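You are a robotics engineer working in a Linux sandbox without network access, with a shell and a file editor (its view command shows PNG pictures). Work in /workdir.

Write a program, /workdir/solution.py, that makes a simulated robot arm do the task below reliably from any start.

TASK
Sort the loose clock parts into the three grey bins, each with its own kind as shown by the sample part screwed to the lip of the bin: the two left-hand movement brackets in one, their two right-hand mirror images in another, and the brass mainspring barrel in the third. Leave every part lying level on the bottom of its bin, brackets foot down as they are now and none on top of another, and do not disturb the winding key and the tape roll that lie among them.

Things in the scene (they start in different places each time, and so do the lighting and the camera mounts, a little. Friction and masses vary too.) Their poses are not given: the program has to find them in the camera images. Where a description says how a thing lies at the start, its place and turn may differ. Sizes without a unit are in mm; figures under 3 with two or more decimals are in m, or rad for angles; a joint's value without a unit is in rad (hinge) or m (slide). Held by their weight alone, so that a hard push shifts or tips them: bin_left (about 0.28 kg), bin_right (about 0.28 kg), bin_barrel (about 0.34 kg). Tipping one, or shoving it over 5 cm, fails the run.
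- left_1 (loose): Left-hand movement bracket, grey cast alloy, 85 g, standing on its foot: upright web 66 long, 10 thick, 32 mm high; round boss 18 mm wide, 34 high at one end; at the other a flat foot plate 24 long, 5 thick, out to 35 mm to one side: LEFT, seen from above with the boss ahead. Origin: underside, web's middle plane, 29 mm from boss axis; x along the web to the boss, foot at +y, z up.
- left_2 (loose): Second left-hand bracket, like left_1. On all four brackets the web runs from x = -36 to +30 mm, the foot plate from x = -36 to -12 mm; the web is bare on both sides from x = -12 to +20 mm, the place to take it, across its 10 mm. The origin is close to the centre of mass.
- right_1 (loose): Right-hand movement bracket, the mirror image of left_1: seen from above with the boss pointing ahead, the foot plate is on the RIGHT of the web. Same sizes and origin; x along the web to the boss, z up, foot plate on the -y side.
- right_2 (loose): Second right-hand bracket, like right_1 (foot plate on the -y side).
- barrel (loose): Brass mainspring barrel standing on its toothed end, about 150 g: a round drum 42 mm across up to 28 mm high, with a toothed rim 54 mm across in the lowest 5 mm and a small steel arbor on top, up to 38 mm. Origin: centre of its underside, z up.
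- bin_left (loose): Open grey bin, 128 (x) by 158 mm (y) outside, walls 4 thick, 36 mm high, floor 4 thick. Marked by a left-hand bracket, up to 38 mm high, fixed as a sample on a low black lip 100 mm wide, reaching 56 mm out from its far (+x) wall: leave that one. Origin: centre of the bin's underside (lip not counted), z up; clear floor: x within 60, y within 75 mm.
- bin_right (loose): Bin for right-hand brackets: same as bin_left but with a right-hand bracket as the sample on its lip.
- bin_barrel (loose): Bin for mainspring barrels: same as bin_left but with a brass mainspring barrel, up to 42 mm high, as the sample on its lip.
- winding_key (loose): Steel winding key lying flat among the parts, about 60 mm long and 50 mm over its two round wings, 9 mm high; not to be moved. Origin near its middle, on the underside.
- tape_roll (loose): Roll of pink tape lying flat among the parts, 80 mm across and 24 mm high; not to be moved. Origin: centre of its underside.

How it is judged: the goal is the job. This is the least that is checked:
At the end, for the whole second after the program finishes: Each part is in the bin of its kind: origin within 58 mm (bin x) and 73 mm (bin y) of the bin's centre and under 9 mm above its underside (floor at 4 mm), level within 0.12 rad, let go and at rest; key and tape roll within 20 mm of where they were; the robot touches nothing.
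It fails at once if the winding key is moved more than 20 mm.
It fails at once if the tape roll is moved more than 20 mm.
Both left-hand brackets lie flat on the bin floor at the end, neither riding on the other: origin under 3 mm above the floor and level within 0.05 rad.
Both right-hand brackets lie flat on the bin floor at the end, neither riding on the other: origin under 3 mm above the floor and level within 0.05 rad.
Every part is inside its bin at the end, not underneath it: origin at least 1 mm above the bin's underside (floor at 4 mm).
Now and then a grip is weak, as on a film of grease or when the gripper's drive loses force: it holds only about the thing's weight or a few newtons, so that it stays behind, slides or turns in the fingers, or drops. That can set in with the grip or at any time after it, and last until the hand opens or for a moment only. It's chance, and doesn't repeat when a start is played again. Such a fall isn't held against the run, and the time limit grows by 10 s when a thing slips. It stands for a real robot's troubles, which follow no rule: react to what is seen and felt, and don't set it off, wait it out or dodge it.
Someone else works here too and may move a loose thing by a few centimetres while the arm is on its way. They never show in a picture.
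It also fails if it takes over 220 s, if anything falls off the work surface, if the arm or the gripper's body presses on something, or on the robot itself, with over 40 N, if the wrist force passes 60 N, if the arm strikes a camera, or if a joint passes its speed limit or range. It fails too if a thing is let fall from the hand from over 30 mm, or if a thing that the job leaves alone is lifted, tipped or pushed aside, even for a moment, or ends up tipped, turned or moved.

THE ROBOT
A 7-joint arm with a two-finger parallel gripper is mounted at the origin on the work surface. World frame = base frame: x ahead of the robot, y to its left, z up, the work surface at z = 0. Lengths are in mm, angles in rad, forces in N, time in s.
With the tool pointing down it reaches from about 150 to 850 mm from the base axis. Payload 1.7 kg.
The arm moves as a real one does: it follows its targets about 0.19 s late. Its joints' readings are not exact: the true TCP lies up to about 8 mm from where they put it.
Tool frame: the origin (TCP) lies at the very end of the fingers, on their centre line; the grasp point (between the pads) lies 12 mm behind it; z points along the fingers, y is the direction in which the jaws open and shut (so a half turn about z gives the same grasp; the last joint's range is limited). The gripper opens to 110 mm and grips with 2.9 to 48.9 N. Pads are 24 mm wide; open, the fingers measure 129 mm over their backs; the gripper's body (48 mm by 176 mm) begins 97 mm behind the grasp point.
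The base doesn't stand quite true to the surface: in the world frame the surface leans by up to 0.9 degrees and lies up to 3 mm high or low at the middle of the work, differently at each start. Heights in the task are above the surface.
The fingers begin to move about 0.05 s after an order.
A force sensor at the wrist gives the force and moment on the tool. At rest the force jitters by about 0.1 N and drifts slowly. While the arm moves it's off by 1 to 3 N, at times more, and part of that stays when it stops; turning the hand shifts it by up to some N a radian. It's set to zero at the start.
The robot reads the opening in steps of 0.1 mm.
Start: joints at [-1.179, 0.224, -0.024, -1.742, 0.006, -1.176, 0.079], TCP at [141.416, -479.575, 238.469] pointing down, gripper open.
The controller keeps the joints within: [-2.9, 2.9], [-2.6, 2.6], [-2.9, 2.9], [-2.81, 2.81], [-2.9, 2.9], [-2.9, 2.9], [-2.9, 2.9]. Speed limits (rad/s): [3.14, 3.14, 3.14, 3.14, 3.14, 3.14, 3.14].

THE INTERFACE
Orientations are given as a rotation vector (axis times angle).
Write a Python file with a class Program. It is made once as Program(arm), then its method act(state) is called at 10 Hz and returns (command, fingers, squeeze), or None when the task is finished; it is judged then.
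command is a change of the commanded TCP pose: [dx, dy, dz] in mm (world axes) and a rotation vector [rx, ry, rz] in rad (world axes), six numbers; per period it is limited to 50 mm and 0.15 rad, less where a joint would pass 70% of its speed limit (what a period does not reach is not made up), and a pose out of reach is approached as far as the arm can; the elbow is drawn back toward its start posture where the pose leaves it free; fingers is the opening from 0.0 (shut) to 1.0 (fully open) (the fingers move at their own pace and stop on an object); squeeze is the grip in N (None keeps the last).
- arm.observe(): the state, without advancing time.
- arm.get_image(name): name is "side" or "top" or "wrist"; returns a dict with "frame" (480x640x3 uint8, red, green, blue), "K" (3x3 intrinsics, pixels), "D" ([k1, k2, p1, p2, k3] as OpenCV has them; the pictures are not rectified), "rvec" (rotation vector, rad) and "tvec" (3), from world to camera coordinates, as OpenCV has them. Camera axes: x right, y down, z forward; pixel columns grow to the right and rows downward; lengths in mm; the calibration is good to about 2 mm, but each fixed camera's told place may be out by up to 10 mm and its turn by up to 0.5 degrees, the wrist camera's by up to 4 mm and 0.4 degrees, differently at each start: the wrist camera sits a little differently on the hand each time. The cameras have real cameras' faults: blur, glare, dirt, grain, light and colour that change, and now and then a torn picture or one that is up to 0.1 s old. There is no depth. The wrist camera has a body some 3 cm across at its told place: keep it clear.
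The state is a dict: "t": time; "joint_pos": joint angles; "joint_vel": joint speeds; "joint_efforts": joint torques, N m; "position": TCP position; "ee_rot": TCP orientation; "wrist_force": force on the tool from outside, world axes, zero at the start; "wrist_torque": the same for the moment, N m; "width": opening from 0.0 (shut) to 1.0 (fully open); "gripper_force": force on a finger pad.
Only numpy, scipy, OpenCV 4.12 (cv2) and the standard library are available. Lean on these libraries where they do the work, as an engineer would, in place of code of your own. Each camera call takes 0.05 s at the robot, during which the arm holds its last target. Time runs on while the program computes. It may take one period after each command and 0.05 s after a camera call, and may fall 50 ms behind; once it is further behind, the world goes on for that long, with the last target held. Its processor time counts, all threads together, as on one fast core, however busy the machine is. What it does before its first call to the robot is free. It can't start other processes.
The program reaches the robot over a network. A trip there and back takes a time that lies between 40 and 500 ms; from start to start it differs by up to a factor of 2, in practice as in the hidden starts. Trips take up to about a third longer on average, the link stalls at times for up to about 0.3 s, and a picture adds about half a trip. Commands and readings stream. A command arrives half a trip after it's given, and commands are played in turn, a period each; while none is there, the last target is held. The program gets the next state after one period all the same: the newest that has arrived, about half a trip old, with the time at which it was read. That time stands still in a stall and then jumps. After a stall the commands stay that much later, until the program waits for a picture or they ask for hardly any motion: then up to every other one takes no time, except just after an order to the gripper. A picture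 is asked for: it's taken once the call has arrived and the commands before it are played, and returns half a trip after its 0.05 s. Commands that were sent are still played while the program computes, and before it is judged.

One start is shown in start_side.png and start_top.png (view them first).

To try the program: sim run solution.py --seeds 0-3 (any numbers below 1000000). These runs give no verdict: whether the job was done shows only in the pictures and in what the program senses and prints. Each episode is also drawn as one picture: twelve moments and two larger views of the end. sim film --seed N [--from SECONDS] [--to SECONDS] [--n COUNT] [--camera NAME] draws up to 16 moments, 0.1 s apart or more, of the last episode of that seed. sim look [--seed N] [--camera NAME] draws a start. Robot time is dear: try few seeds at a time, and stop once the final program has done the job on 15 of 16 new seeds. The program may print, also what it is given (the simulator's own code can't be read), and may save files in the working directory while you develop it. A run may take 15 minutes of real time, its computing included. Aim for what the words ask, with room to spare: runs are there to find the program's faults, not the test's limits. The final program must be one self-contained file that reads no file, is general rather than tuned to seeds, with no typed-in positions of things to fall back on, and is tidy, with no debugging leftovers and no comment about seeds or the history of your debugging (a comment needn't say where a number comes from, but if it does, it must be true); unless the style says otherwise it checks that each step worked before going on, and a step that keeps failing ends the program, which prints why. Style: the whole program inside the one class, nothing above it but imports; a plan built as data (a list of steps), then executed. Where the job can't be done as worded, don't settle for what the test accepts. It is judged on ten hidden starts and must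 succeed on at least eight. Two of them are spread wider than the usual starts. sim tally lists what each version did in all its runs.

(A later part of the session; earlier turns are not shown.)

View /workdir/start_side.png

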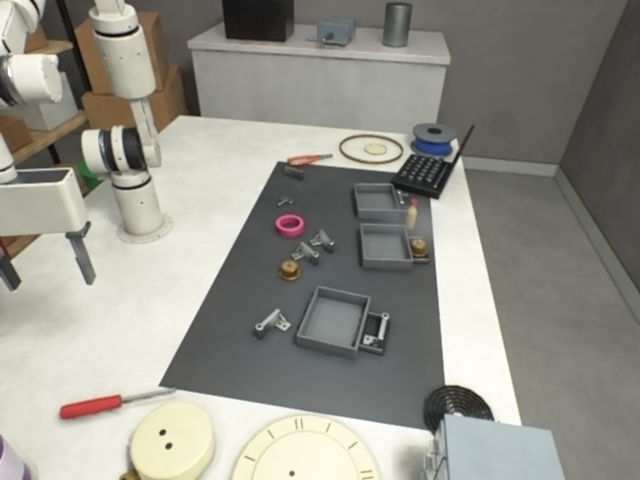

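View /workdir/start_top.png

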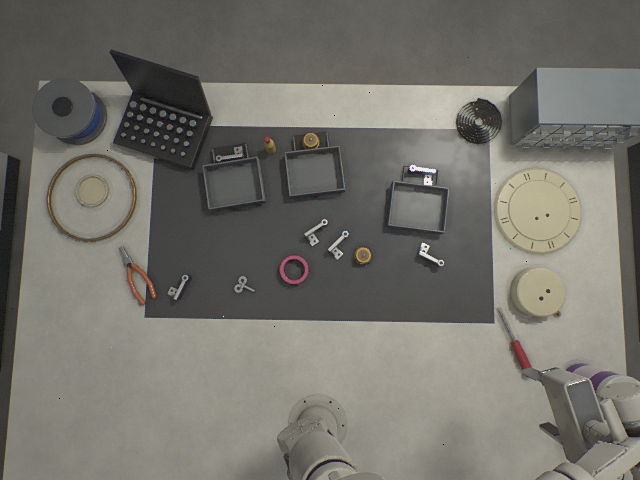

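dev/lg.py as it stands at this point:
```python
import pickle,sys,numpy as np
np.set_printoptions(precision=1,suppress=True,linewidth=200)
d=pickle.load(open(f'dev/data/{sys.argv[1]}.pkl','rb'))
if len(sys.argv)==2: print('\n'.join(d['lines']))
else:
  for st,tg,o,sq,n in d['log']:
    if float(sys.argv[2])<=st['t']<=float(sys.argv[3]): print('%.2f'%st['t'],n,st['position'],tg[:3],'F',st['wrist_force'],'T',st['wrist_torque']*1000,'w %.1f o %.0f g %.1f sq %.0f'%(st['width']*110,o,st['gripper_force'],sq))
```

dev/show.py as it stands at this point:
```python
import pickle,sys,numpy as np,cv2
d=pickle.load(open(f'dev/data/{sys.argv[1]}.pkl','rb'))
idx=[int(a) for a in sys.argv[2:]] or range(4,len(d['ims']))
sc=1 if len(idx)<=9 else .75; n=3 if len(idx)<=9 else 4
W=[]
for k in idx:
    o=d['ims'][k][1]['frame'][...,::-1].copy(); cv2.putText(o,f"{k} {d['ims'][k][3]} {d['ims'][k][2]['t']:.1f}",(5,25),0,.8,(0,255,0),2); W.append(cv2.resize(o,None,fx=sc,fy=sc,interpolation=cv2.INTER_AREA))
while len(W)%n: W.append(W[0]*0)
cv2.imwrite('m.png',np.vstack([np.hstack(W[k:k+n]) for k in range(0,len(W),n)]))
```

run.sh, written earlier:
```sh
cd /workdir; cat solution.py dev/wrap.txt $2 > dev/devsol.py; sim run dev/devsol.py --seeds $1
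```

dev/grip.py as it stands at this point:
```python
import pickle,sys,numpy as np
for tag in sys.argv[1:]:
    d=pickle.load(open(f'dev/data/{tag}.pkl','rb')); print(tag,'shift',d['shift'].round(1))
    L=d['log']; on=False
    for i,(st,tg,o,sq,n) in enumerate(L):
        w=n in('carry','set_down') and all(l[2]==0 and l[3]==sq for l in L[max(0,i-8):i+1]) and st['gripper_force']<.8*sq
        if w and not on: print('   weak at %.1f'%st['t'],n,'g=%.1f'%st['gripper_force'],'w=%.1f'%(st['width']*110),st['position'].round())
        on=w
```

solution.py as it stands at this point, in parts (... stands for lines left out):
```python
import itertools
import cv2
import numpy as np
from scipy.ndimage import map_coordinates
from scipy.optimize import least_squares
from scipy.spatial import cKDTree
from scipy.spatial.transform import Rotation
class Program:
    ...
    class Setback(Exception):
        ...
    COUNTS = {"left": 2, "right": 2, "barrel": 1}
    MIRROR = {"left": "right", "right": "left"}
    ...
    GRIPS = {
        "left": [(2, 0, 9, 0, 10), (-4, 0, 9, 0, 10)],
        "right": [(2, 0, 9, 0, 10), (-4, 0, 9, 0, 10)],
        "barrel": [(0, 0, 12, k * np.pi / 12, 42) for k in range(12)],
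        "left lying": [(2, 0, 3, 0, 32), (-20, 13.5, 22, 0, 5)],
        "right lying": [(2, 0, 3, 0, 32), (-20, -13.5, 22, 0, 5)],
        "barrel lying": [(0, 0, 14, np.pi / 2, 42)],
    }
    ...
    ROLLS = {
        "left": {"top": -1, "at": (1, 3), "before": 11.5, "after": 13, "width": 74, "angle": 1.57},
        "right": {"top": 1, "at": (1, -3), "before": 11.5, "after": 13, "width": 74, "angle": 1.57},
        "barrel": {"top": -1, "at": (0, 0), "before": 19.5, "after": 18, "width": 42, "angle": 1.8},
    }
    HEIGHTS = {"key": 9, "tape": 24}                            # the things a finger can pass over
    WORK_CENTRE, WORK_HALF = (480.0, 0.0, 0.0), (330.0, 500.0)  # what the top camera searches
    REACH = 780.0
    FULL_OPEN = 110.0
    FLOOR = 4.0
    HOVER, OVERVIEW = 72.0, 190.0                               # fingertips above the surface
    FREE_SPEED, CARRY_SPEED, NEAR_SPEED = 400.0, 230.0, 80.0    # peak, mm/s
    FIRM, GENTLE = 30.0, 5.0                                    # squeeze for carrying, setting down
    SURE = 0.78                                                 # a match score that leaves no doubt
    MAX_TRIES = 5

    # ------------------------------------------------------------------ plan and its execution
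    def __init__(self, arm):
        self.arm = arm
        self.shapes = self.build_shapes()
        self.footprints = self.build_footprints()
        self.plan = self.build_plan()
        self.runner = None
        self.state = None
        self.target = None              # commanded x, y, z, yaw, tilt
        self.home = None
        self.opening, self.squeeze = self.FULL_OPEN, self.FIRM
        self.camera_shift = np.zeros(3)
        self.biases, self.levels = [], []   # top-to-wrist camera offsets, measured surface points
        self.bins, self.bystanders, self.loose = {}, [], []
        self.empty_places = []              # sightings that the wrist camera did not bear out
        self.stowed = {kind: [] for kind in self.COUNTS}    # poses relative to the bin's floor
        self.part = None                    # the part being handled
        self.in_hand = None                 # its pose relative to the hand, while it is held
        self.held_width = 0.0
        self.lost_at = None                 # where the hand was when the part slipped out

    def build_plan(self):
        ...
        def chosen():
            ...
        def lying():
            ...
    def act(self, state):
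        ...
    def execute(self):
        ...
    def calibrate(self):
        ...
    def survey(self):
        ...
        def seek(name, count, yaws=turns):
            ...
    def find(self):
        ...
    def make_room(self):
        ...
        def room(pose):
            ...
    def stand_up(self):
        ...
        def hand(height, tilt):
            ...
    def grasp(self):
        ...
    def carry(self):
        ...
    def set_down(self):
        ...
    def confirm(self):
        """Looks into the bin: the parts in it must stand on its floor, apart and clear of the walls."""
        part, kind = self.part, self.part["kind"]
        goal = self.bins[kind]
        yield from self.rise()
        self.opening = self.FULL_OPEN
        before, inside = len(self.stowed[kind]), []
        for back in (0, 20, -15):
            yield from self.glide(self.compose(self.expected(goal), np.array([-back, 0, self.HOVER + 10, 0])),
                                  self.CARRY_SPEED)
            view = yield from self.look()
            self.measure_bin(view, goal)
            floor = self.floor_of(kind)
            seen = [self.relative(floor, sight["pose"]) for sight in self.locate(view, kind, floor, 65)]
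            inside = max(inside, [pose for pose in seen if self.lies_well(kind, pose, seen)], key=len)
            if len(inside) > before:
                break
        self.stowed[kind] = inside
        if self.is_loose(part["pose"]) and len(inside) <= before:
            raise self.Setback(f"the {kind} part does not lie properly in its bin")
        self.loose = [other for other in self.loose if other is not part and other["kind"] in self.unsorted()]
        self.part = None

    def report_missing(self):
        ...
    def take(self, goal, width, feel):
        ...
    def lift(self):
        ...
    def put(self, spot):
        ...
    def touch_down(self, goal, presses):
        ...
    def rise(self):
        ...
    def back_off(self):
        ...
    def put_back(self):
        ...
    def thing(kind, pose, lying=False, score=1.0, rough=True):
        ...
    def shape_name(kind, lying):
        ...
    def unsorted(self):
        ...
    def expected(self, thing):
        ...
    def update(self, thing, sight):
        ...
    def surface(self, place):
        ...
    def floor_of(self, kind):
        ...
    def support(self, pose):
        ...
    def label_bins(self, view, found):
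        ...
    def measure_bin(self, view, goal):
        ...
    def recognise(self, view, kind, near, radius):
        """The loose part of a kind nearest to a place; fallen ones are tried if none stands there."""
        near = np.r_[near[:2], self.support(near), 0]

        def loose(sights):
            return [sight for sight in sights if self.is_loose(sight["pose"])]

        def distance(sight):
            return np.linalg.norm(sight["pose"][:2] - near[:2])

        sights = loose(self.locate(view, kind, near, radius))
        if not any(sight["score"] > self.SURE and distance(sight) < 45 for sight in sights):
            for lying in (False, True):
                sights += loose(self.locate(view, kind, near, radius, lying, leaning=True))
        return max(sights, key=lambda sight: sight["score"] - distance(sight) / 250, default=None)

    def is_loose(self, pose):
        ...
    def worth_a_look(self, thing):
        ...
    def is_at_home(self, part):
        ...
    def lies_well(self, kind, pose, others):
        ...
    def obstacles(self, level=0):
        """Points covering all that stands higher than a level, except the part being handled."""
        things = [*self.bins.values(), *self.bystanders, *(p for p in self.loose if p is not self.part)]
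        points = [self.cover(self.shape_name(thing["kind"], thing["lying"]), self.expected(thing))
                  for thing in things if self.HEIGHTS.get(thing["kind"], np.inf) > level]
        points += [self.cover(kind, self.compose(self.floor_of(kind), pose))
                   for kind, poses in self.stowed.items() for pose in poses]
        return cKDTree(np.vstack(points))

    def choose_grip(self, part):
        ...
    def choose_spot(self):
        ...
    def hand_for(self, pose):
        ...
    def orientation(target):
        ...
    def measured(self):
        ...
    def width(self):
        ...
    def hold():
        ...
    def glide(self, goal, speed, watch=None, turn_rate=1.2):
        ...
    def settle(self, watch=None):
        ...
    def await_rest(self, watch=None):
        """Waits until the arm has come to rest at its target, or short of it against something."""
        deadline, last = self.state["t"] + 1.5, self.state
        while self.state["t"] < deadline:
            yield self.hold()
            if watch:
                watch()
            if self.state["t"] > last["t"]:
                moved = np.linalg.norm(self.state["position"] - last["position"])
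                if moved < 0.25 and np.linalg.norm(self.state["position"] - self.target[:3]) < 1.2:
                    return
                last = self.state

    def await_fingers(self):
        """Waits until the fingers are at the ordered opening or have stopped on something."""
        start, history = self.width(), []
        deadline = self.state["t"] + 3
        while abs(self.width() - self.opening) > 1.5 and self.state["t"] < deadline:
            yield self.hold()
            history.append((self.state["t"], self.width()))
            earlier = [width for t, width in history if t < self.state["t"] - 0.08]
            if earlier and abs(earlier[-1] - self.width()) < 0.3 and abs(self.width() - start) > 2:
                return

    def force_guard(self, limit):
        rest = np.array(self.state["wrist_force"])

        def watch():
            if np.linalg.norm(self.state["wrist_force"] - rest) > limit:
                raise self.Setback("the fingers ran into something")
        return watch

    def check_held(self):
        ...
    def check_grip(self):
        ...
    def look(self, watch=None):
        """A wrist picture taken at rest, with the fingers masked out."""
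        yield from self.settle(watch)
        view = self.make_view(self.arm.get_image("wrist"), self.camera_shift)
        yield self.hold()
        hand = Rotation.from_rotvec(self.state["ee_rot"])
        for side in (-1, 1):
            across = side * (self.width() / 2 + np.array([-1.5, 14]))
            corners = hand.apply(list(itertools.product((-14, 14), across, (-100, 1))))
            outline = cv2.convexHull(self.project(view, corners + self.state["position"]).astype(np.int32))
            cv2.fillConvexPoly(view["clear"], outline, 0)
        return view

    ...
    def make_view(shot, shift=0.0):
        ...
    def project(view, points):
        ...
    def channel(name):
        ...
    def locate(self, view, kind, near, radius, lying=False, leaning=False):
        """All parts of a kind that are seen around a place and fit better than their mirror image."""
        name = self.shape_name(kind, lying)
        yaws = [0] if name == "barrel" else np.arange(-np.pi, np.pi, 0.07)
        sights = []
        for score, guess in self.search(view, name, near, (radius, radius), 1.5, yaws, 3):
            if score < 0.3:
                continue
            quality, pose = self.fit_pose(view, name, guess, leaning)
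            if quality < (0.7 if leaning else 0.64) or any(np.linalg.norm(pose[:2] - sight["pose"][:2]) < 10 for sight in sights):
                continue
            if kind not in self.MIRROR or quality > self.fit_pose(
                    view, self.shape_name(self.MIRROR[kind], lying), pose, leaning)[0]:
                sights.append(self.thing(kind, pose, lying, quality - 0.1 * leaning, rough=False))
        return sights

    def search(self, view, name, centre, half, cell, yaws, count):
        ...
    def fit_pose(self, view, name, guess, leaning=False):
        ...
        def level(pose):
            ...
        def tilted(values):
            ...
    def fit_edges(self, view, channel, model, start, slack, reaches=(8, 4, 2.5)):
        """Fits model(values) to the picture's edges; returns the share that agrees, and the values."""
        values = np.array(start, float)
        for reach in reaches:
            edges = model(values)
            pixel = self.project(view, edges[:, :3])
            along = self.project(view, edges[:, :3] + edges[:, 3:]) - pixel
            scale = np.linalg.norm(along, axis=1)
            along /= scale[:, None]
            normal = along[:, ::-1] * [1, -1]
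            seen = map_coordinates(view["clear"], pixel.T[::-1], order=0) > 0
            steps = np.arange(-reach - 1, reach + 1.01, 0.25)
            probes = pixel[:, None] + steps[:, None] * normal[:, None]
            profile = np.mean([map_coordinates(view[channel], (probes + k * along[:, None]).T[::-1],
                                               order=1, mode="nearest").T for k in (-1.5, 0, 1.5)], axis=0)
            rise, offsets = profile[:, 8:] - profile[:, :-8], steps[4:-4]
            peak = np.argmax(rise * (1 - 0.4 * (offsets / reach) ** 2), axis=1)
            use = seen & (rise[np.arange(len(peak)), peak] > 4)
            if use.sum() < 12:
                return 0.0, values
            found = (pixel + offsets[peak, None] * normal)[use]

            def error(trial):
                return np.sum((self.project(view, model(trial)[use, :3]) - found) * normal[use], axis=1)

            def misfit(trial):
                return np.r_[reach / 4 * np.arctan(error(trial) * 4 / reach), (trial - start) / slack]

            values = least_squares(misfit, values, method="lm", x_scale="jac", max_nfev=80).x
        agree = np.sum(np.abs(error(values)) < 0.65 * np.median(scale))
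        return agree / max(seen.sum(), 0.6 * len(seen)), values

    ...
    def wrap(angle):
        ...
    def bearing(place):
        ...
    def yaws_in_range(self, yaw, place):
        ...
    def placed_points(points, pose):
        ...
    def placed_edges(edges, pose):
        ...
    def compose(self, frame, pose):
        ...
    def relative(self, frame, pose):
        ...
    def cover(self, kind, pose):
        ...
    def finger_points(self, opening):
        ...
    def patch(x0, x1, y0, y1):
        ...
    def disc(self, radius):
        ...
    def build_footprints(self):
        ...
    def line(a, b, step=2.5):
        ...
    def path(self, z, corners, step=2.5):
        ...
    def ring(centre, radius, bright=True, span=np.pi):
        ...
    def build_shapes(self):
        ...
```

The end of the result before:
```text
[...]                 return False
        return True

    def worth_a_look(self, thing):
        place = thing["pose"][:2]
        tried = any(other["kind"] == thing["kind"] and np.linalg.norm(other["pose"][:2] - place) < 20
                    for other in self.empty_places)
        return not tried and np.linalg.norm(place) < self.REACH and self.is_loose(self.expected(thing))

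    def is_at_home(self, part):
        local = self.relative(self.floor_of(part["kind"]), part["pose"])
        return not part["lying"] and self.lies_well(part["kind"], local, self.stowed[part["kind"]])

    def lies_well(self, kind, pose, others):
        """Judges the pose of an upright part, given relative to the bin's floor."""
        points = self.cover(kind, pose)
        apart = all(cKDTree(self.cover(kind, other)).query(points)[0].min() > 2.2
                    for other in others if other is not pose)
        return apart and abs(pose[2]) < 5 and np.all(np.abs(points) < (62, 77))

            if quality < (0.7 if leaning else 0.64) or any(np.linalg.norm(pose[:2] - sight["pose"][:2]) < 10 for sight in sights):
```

```bash
cd /workdir; python3 - <<'E'
exec(open('/workdir/dev/ed.py').read())
rep("HOVER, OVERVIEW = 72.0, 190.0 ","HOVER, OVERVIEW = 74.0, 190.0 ")
rep('''        return max(sights, key=lambda sight: sight["score"] - distance(sight) / 250, default=None)
''','''        best = max(sights, key=lambda sight: sight["score"] - distance(sight) / 250, default=None)
        self.neighbours = [sight for sight in sights if sight["score"] > self.SURE
                           and np.linalg.norm(sight["pose"][:2] - best["pose"][:2]) > 15]
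        return best
''')
rep("        self.empty_places = []  ","        self.neighbours = []                # other parts seen beside the one being handled\n        self.empty_places = []  ")
rep("*self.bystanders, *(p for p in self.loose if p is not self.part)]","*self.bystanders, *self.neighbours,\n                  *(part for part in self.loose if part is not self.part)]")
rep('''        self.loose = [other for other in self.loose if other is not part and other["kind"] in self.unsorted()]
        self.part = None
''','''        self.loose = [other for other in self.loose if other is not part and other["kind"] in self.unsorted()]
        self.part, self.neighbours = None, []
''')
rep('''        yield from self.settle(watch)
        view =''','''        yield from self.settle(watch)
        if self.opening > 0:
            yield from self.await_fingers()
        view =''')
between("    def await_fingers","    def force_guard",'''    def await_fingers(self):
        """Waits until the fingers are at the ordered opening or, when shutting, have stopped on something."""
        start, last, deadline = self.width(), self.state, self.state["t"] + 3
        while abs(self.width() - self.opening) > 1.5 and self.state["t"] < deadline:
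            yield self.hold()
            if self.state["t"] > last["t"] + 0.08:
                stopped = abs(self.state["width"] - last["width"]) * self.FULL_OPEN < 0.3
                if self.opening == 0 and stopped and self.width() < start - 2:
                    return
                last = self.state

''')
rep('self.state["t"] + 1.5, self.state','self.state["t"] + 1.8, self.state')
rep('''            if quality < (0.7 if leaning else 0.64) or any(np.linalg.norm(pose[:2] - sight["pose"][:2]) < 10 for sight in sights):
''','''            known = any(np.linalg.norm(pose[:2] - sight["pose"][:2]) < 10 for sight in sights)
            if known or quality < (0.7 if leaning else 0.64):
''')
save()
E
cat > dev/white.txt <<'E'
Plain=Program
class Program(Plain):
    def __init__(s,arm):
        super().__init__(arm); s.plan[1]['do']=s.wrapstep(s.scatter)
    def scatter(s):
        yield from s.survey()
        for kind,pl in (('left',[245,-170,0,-.4]),('right',[285,60,0,1.3]),('barrel',[235,230,0,.5])):
            s.part=[p for p in s.loose if p['kind']==kind][0]
            yield from s.find(); yield from s.grasp(); yield from s.lift()
            spot=np.array(pl,float); spot[2]=s.surface(spot)-s.in_hand[2]
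            yield from s.glide([*spot[:2],s.target[2],spot[3]],230); yield from s.put(spot); yield from s.rise(); s.opening=110
        yield from s.survey()
        print([(p['kind'],p['lying'],round(p['score'],2),p['pose']) for p in s.loose])
E
bash dev/run.sh 8 dev/white.txt
```

```text
seed 8: stopped at 220.01 s: out of time (220.01 s, 11.88 s of it while the program computed)
  peaks (forces smoothed over 0.04 s; joint_speed as a share of its limit): {'wrist_N': 12.4, 'joint_speed': 0.54}; upsets: ['left_1 was moved 16 mm at 6.5 s']
  printed:
    tag re93c59
    24.5 moved? right True [-10.13 -12.56   0.5    0.03]
    [('left', False, 0.87, array([414.  , 408.  ,   0.  ,  -0.74])), ('left', False, 0.83, array([ 246.  , -172.  ,    0.  ,   -0.44])), ('right', False, 0.9, array([ 322.  , -316.  ,    0.  ,    0.76])), ('right', True, 0.69, array([366.  , 492.  ,   0.  ,   0.06])), ('barrel', False, 0.85, array([236., 230.,   0.,   0.]))]
    128.8 s: find failed: the right part is not where it was last seen
    148.1 s: find failed: the right part is not where it was last seen
    167.0 s: find failed: the right part is not where it was last seen
    190.2 moved? right False [30.67 17.4   0.01  1.57]
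    194.2 moved? right False [-35.29 -17.77   0.01  -1.63]
    194.2 s: find failed: the right part is not where it was last seen
seed 8 drawn, picture: /workdir/pics/film_13_8.png
1 run
```

```bash
cd /workdir; python3 dev/lg.py re93c59 | awk '$1>50' | grep -vE "STEP (carry|set_down|grasp)" | cut -c1-110 | head -90; python3 - <<'E'
import pickle
d=pickle.load(open('/workdir/dev/data/re93c59.pkl','rb'))
print([(k,i[0][0],i[3][:4],round(i[2]['t'])) for k,i in enumerate(d['ims'])])
E
python3 dev/show.py re93c59 7 10 13 16 19 20 21 22 25
```

View /workdir/m.png

```text
56.3 binscores [0.83 0.8  0.77]
58.9 STEP find None w=110.0 [ 141.35 -479.28  237.91   -1.28    0.  ]
61.8    fit 10 right  1.0 [ 319.59 -313.48   -2.02    0.8 ]
61.8    fit 10 left  0.63 [ 319.26 -314.01   -0.73    0.8 ]
61.8    fit 10 right  0.48 [ 355.86 -268.75   -1.57   -2.16]
70.6    fit 11 bin  0.98 [697.64   4.95  -6.64  -0.06]
76.3 STEP confirm right w=24.7 [694.11 -35.91   4.86  -0.06   0.  ]
79.0    fit 12 bin  1.0 [697.62   4.75  -5.81  -0.06]
79.0    fit 12 right  0.99 [696.18 -36.71  -1.41   3.07]
79.0    fit 12 left  0.66 [699.12 -35.41   4.49   3.08]
79.0 STEP find None w=110.0 [697.64   4.95  77.36  -0.06   0.  ]
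82.5    fit 13 left  0.92 [ 242.5  -169.29   -3.07   -0.4 ]
82.5    fit 13 right  0.68 [ 242.45 -169.25   -3.6    -0.4 ]
82.5    fit 13 left  0.46 [ 273.13 -209.33   -4.79    1.71]
92.1    fit 14 bin  0.97 [555.71 334.51  -5.72   0.1 ]
98.9 STEP confirm left w=25.9 [560.96 293.83   3.28   0.1    0.  ]
101.6    fit 15 bin  0.98 [555.71 334.45  -4.92   0.1 ]
101.6    fit 15 left  1.0 [559.35 293.    -0.95   0.11]
101.6    fit 15 right  0.66 [559.34 292.91  -1.2    0.11]
101.6    fit 15 left  0.47 [617.72 299.95   1.8   -3.03]
101.6 STEP find None w=110.0 [555.71 334.51  78.28   0.1    0.  ]
104.3    fit 16 left  0.98 [413.51 406.36  -4.01  -0.7 ]
104.3    fit 16 right  0.61 [413.82 406.73  -3.43  -0.71]
111.1    fit 17 bin  0.98 [555.64 334.57  -5.12   0.1 ]
116.9 STEP confirm left w=24.5 [553.66 363.52   6.38   0.1    0.  ]
119.6    fit 18 bin  0.94 [555.72 334.4   -4.86   0.1 ]
119.6    fit 18 left  1.0 [559.46 293.21  -0.13   0.11]
119.6    fit 18 right  0.68 [559.49 293.19  -0.14   0.11]
119.6    fit 18 left  0.99 [551.81 362.4   -0.76   0.1 ]
119.6    fit 18 right  0.74 [551.73 362.69  -0.49   0.09]
119.6    fit 18 left  0.47 [617.58 300.14   1.38  -3.02]
119.6 STEP find None w=110.0 [555.64 334.57  78.88   0.1    0.  ]
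122.2    fit 19 right  0.47 [359.82 507.64  11.65   0.33]
122.2    fit 19 right lying lean 0.68 [334.46 499.86  -3.5   -2.76]
122.2    fit 19 right lying lean 0.61 [350.4  488.6   -3.5    0.41]
122.2    fit 19 right lying lean 0.68 [435.85 502.99  -3.53  -0.  ]
125.1    fit 20 right  0.47 [375.02 521.03  -9.91   0.09]
125.1    fit 20 right lean 0.48 [374.23 521.87  -3.52   0.1 ]
125.1    fit 20 right lying lean 0.58 [332.98 499.89  -3.51  -2.79]
125.1    fit 20 right lying lean 0.45 [361.56 495.04  -3.51   0.38]
128.8    fit 21 right lying lean 0.64 [325.44 491.57  -3.52  -2.8 ]
128.8    fit 21 right lying lean 0.58 [436.39 501.28  -3.52  -0.01]
128.8    fit 21 right lying lean 0.48 [366.27 491.88  -3.51   0.48]
128.8 SETBACK the right part is not where it was last seen
128.8 STEP find None w=110.0 [364.14 491.1  186.49   0.23   0.  ]
133.8 binscores [0.82 0.82 0.77]
141.7    fit 25 right lean 0.55 [551.17 409.75  -4.07   0.02]
141.7    fit 25 right lying lean 0.59 [335.08 476.63  -4.07  -2.83]
141.7    fit 25 right lying lean 0.59 [351.72 489.32  -4.09   0.38]
141.7    fit 25 right lying lean 0.5 [538.72 398.81  -4.06  -3.11]
144.3    fit 26 right  0.46 [365.62 509.81  11.     0.32]
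144.3    fit 26 right lean 0.47 [363.31 507.35  -4.07   0.34]
144.3    fit 26 right lying lean 0.61 [336.31 500.74  -4.07  -2.79]
144.3    fit 26 right lying lean 0.56 [354.8  490.3   -4.06   0.35]
144.3    fit 26 right lying lean 0.7 [311.85 486.38  -4.08  -2.79]
148.1    fit 27 right lying lean 0.53 [341.61 481.8   -4.07   0.35]
148.1    fit 27 right lying lean 0.62 [434.94 501.38  -4.08  -0.01]
148.1    fit 27 right lying lean 0.47 [311.15 484.73  -4.08  -2.8 ]
148.1 SETBACK the right part is not where it was last seen
148.1 STEP find None w=110.0 [428.14 493.1  185.93   0.16   0.  ]
153.1 binscores [0.83 0.82 0.77]
160.6    fit 31 right  0.68 [551.61 362.21  -1.19   0.09]
160.6    fit 31 left  1.0 [551.73 361.94  -0.44   0.1 ]
160.6    fit 31 right  0.68 [559.32 292.5   -0.47   0.11]
160.6    fit 31 left  1.0 [559.33 292.55  -0.43   0.1 ]
160.6    fit 31 right lean 0.72 [551.41 363.11  -1.05   0.1 ]
160.6    fit 31 left lean 1.0 [551.65 361.92  -1.02   0.1 ]
160.6    fit 31 right lean 0.69 [558.62 291.66  -1.09   0.09]
160.6    fit 31 right lying lean 0.62 [579.25 285.43  -1.08  -3.06]
160.6    fit 31 right lying lean 0.52 [564.91 397.27  -1.05  -3.09]
160.6    fit 31 right lying lean 0.53 [547.42 280.84  -1.05  -3.08]
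163.3    fit 32 right  0.55 [552.73 362.38  -5.79   0.07]
163.3    fit 32 right  0.68 [660.76 345.37   1.15   1.67]
163.3    fit 32 left  1.0 [661.31 345.46   0.37   1.68]
163.3    fit 32 right  0.64 [560.05 292.98   0.74   0.1 ]
163.3    fit 32 left  1.0 [560.2  292.54  -0.54   0.1 ]
163.3    fit 32 right lean 0.76 [552.3  363.04  -1.04   0.1 ]
163.3    fit 32 left lean 1.0 [552.49 361.88  -1.02   0.1 ]
163.3    fit 32 right lean 0.69 [662.49 345.37  -1.04   1.67]
163.3    fit 32 right lean 0.7 [559.52 291.52  -1.06   0.08]
163.3    fit 32 left lean 1.0 [560.19 292.34  -1.01   0.1 ]
163.3    fit 32 right lying lean 0.68 [561.12 398.61  -1.06  -3.04]
163.3    fit 32 right lying lean 0.77 [632.07 355.28  -1.08  -1.44]
163.3    fit 32 left lying lean 0.56 [631.   355.9   -1.09  -1.49]
163.3    fit 32 right lying lean 0.56 [653.17 317.9   -1.09   0.1 ]
167.0    fit 33 right  0.68 [551.23 362.76  -0.88   0.09]
167.0    fit 33 left  0.99 [551.44 362.28   0.07   0.1 ]
167.0    fit 33 right  0.97 [660.37 345.49   0.96   1.68]
167.0    fit 33 left  1.0 [660.38 345.66   0.62   1.67]
167.0    fit 33 right  0.53 [615.87 302.18  -3.28  -2.92]
[(0, 'w', 'cali', 0), (1, 't', 'scat', 1), (2, 't', 'scat', 1), (3, 't', 'scat', 1), (4, 'w', 'scat', 8), (5, 'w', 'scat', 24), (6, 'w', 'scat', 38), (7, 't', 'scat', 56), (8, 't', 'scat', 56), (9, 't', 'scat', 56), (10, 'w', 'find', 61), (11, 'w', 'carr', 70), (12, 'w', 'conf', 78), (13, 'w', 'find', 82), (14, 'w', 'carr', 91), (15, 'w', 'conf', 101), (16, 'w', 'find', 104), (17, 'w', 'carr', 110), (18, 'w', 'conf', 119), (19, 'w', 'find', 121), (20, 'w', 'find', 124), (21, 'w', 'find', 128), (22, 't', 'find', 134), (23, 't', 'find', 134), (24, 't', 'find', 134), (25, 'w', 'find', 141), (26, 'w', 'find', 144), (27, 'w', 'find', 147), (28, 't', 'find', 153), (29, 't', 'find', 153), (30, 't', 'find', 153), (31, 'w', 'find', 160), (32, 'w', 'find', 163), (33, 'w', 'find', 166), (34, 't', 'find', 172), (35, 't', 'find', 172), (36, 't', 'find',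 172), (37, 'w', 'find', 178), (38, 'w', 'find', 180), (39, 'w', 'find', 183), (40, 'w', 'find', 187), (41, 'w', 'find', 190), (42, 'w', 'find', 193), (43, 't', 'find', 198), (44, 't', 'find', 198), (45, 't', 'find', 198), (46, 'w', 'find', 204), (47, 'w', 'find', 207)]
```

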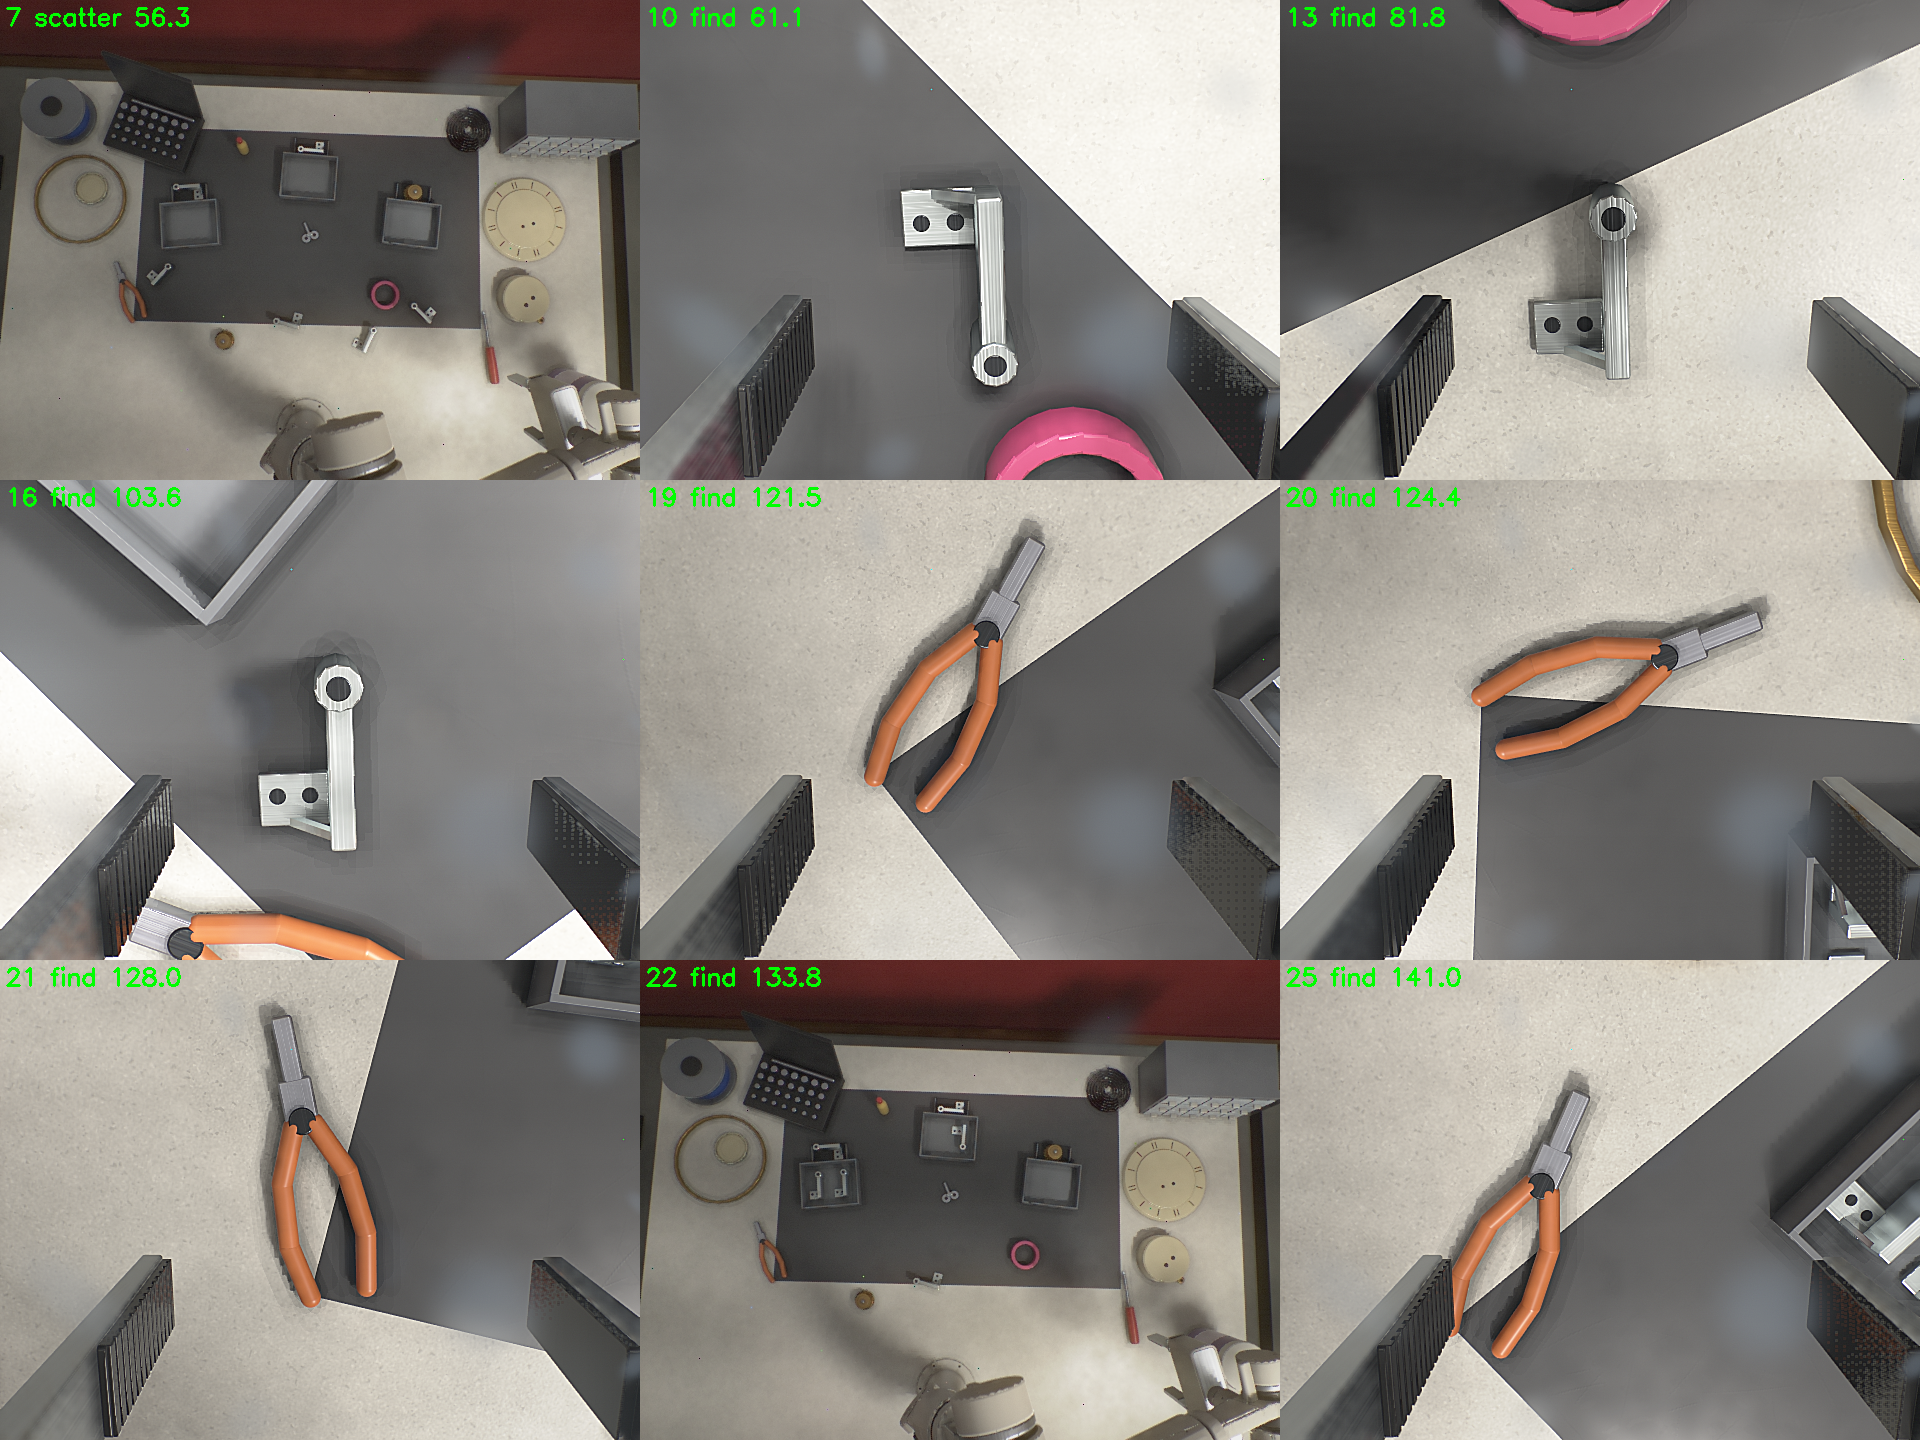

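```bash
cd /workdir; cat > dev/t9.py <<'E'
import pickle,sys,numpy as np,cv2,glob,time,re
sys.path.insert(0,'.')
np.set_printoptions(precision=2,suppress=True,linewidth=200)
src=open('solution.py').read()
def mk(expr):
    g={}; exec(src.replace("rise[np.arange(len(peak)), peak] > 4",expr),g); return g['Program'](None)
S="rise[np.arange(len(peak)), peak]"
ps=[mk(S+" > 4"),mk(S+" > 8"),mk(S+f" > max(4,.2*np.percentile({S},75))")]
p=ps[0]
d=pickle.load(open('dev/data/re93c59.pkl','rb'))
for k in (7,22):
    v=p.make_view(d['ims'][k][1])
    for nm in ('right','left'): print(nm,[(round(a,2),b[:2].tolist()) for a,b in p.search(v,nm,np.array(p.WORK_CENTRE),p.WORK_HALF,2.,np.arange(-3.14,3.14,.1),10)])
F=[]
for l in d['lines']:
    m=re.match(r'\S+\s+fit (\d+) (right lying) lean (\S+) \[(.*)\]',l)
    if m and float(m[3])>.6:
        v=p.make_view(d['ims'][int(m[1])][1],d['shift']); F.append([q.fit_pose(v,m[2],np.array(m[4].split(),float),True)[0] for q in ps])
print('false',np.array(F).T)
cases=[('r85fadf',k,'left',(380,-280,0)) for k in (5,6,7)]+[('r85fadf',k,'right',(380,120,0)) for k in (9,10,11)]+[('rfd4548',10,'right',(526,230,3)),('rfd4548',11,'right',(526,230,3)),('rfd4548',22,'left',(595,-30,-5))]+[('re8e655',k,'left',(380,-280,0)) for k in (5,11,13,15,17,21)]+[('r360dda',k,'barrel',(420,-148,0)) for k in (5,6,7)]
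T=[]
for tag,k,kind,near in cases:
    d=pickle.load(open(f'dev/data/{tag}.pkl','rb')); v=p.make_view(d['ims'][k][1],d['shift'])
    sc,g=p.search(v,kind+' lying',np.r_[near,0.],(15,15),1.5,np.arange(-np.pi,np.pi,.07),1)[0]
    T.append([sc]+[q.fit_pose(v,kind+' lying',g,True)[0] for q in ps])
print('true',np.array(T).T)
d=pickle.load(open('dev/data/re93c59.pkl','rb')); v=p.make_view(d['ims'][13][1],d['shift']); print([q.fit_pose(v,'left',np.array([242.5,-169.3,-3,-.4]))[0] for q in ps])
E
python3 dev/t9.py
```

```text
right [(0.9, [322.0, -316.0]), (0.87, [780.0, 2.0]), (0.59, [286.0, 56.0]), (0.58, [246.0, -174.0]), (0.55, [664.0, 350.0]), (0.55, [412.0, 406.0]), (0.54, [764.0, 54.0]), (0.49, [620.0, 340.0]), (0.47, [334.0, 458.0]), (0.47, [612.0, 384.0])]
left [(0.9, [664.0, 350.0]), (0.87, [414.0, 408.0]), (0.85, [246.0, -172.0]), (0.58, [778.0, 2.0]), (0.56, [760.0, -40.0]), (0.54, [322.0, -316.0]), (0.47, [632.0, -328.0]), (0.47, [640.0, -266.0]), (0.45, [624.0, 326.0]), (0.44, [626.0, 284.0])]
right [(0.96, [702.0, -36.0]), (0.88, [780.0, 2.0]), (0.68, [562.0, 296.0]), (0.58, [288.0, 58.0]), (0.56, [764.0, 54.0]), (0.56, [554.0, 364.0]), (0.56, [664.0, 350.0]), (0.54, [620.0, 342.0]), (0.53, [560.0, 332.0]), (0.53, [552.0, 414.0])]
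left [(0.9, [562.0, 296.0]), (0.9, [664.0, 350.0]), (0.9, [554.0, 366.0]), (0.63, [702.0, -38.0]), (0.57, [760.0, -40.0]), (0.51, [778.0, 8.0]), (0.51, [612.0, 402.0]), (0.49, [626.0, 300.0]), (0.49, [524.0, 254.0]), (0.47, [632.0, -328.0])]
false [[0.59 0.5  0.67 0.65 0.55 0.62 0.58 0.61 0.7  0.77 0.68 0.5  0.68 0.67 0.8  0.76 0.68 0.62 0.65 0.64 0.71 0.71 0.71 0.71 0.64 0.71 0.73 0.64 0.64 0.8  0.71 0.73 0.73 0.71 0.62]
 [0.55 0.47 0.55 0.56 0.45 0.3  0.56 0.58 0.65 0.73 0.55 0.32 0.67 0.62 0.8  0.68 0.68 0.53 0.39 0.62 0.59 0.67 0.64 0.67 0.65 0.68 0.7  0.47 0.61 0.76 0.7  0.65 0.59 0.7  0.53]
 [0.59 0.45 0.42 0.65 0.53 0.62 0.47 0.62 0.52 0.67 0.32 0.32 0.39 0.59 0.36 0.35 0.65 0.53 0.65 0.62 0.5  0.67 0.62 0.64 0.53 0.7  0.7  0.35 0.53 0.38 0.38 0.71 0.73 0.7  0.52]]
true [[0.83 0.93 0.94 0.94 0.94 0.92 0.49 0.61 0.79 0.93 0.94 0.95 0.96 0.96 0.94 0.7  0.88 0.87]
 [0.86 1.   1.   0.98 1.   1.   0.97 0.88 1.   0.94 0.98 0.76 0.89 0.94 0.88 0.76 0.99 0.93]
 [0.86 1.   1.   0.98 1.   1.   0.95 0.88 1.   0.94 0.98 0.76 0.89 0.94 0.88 0.8  0.98 0.93]
 [0.88 1.   1.   0.98 1.   1.   0.86 0.85 0.98 0.94 0.98 0.76 0.89 0.94 0.88 0.81 0.93 0.93]]
[np.float64(0.9210526315789473), np.float64(0.9210526315789473), np.float64(0.9210526315789473)]
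```

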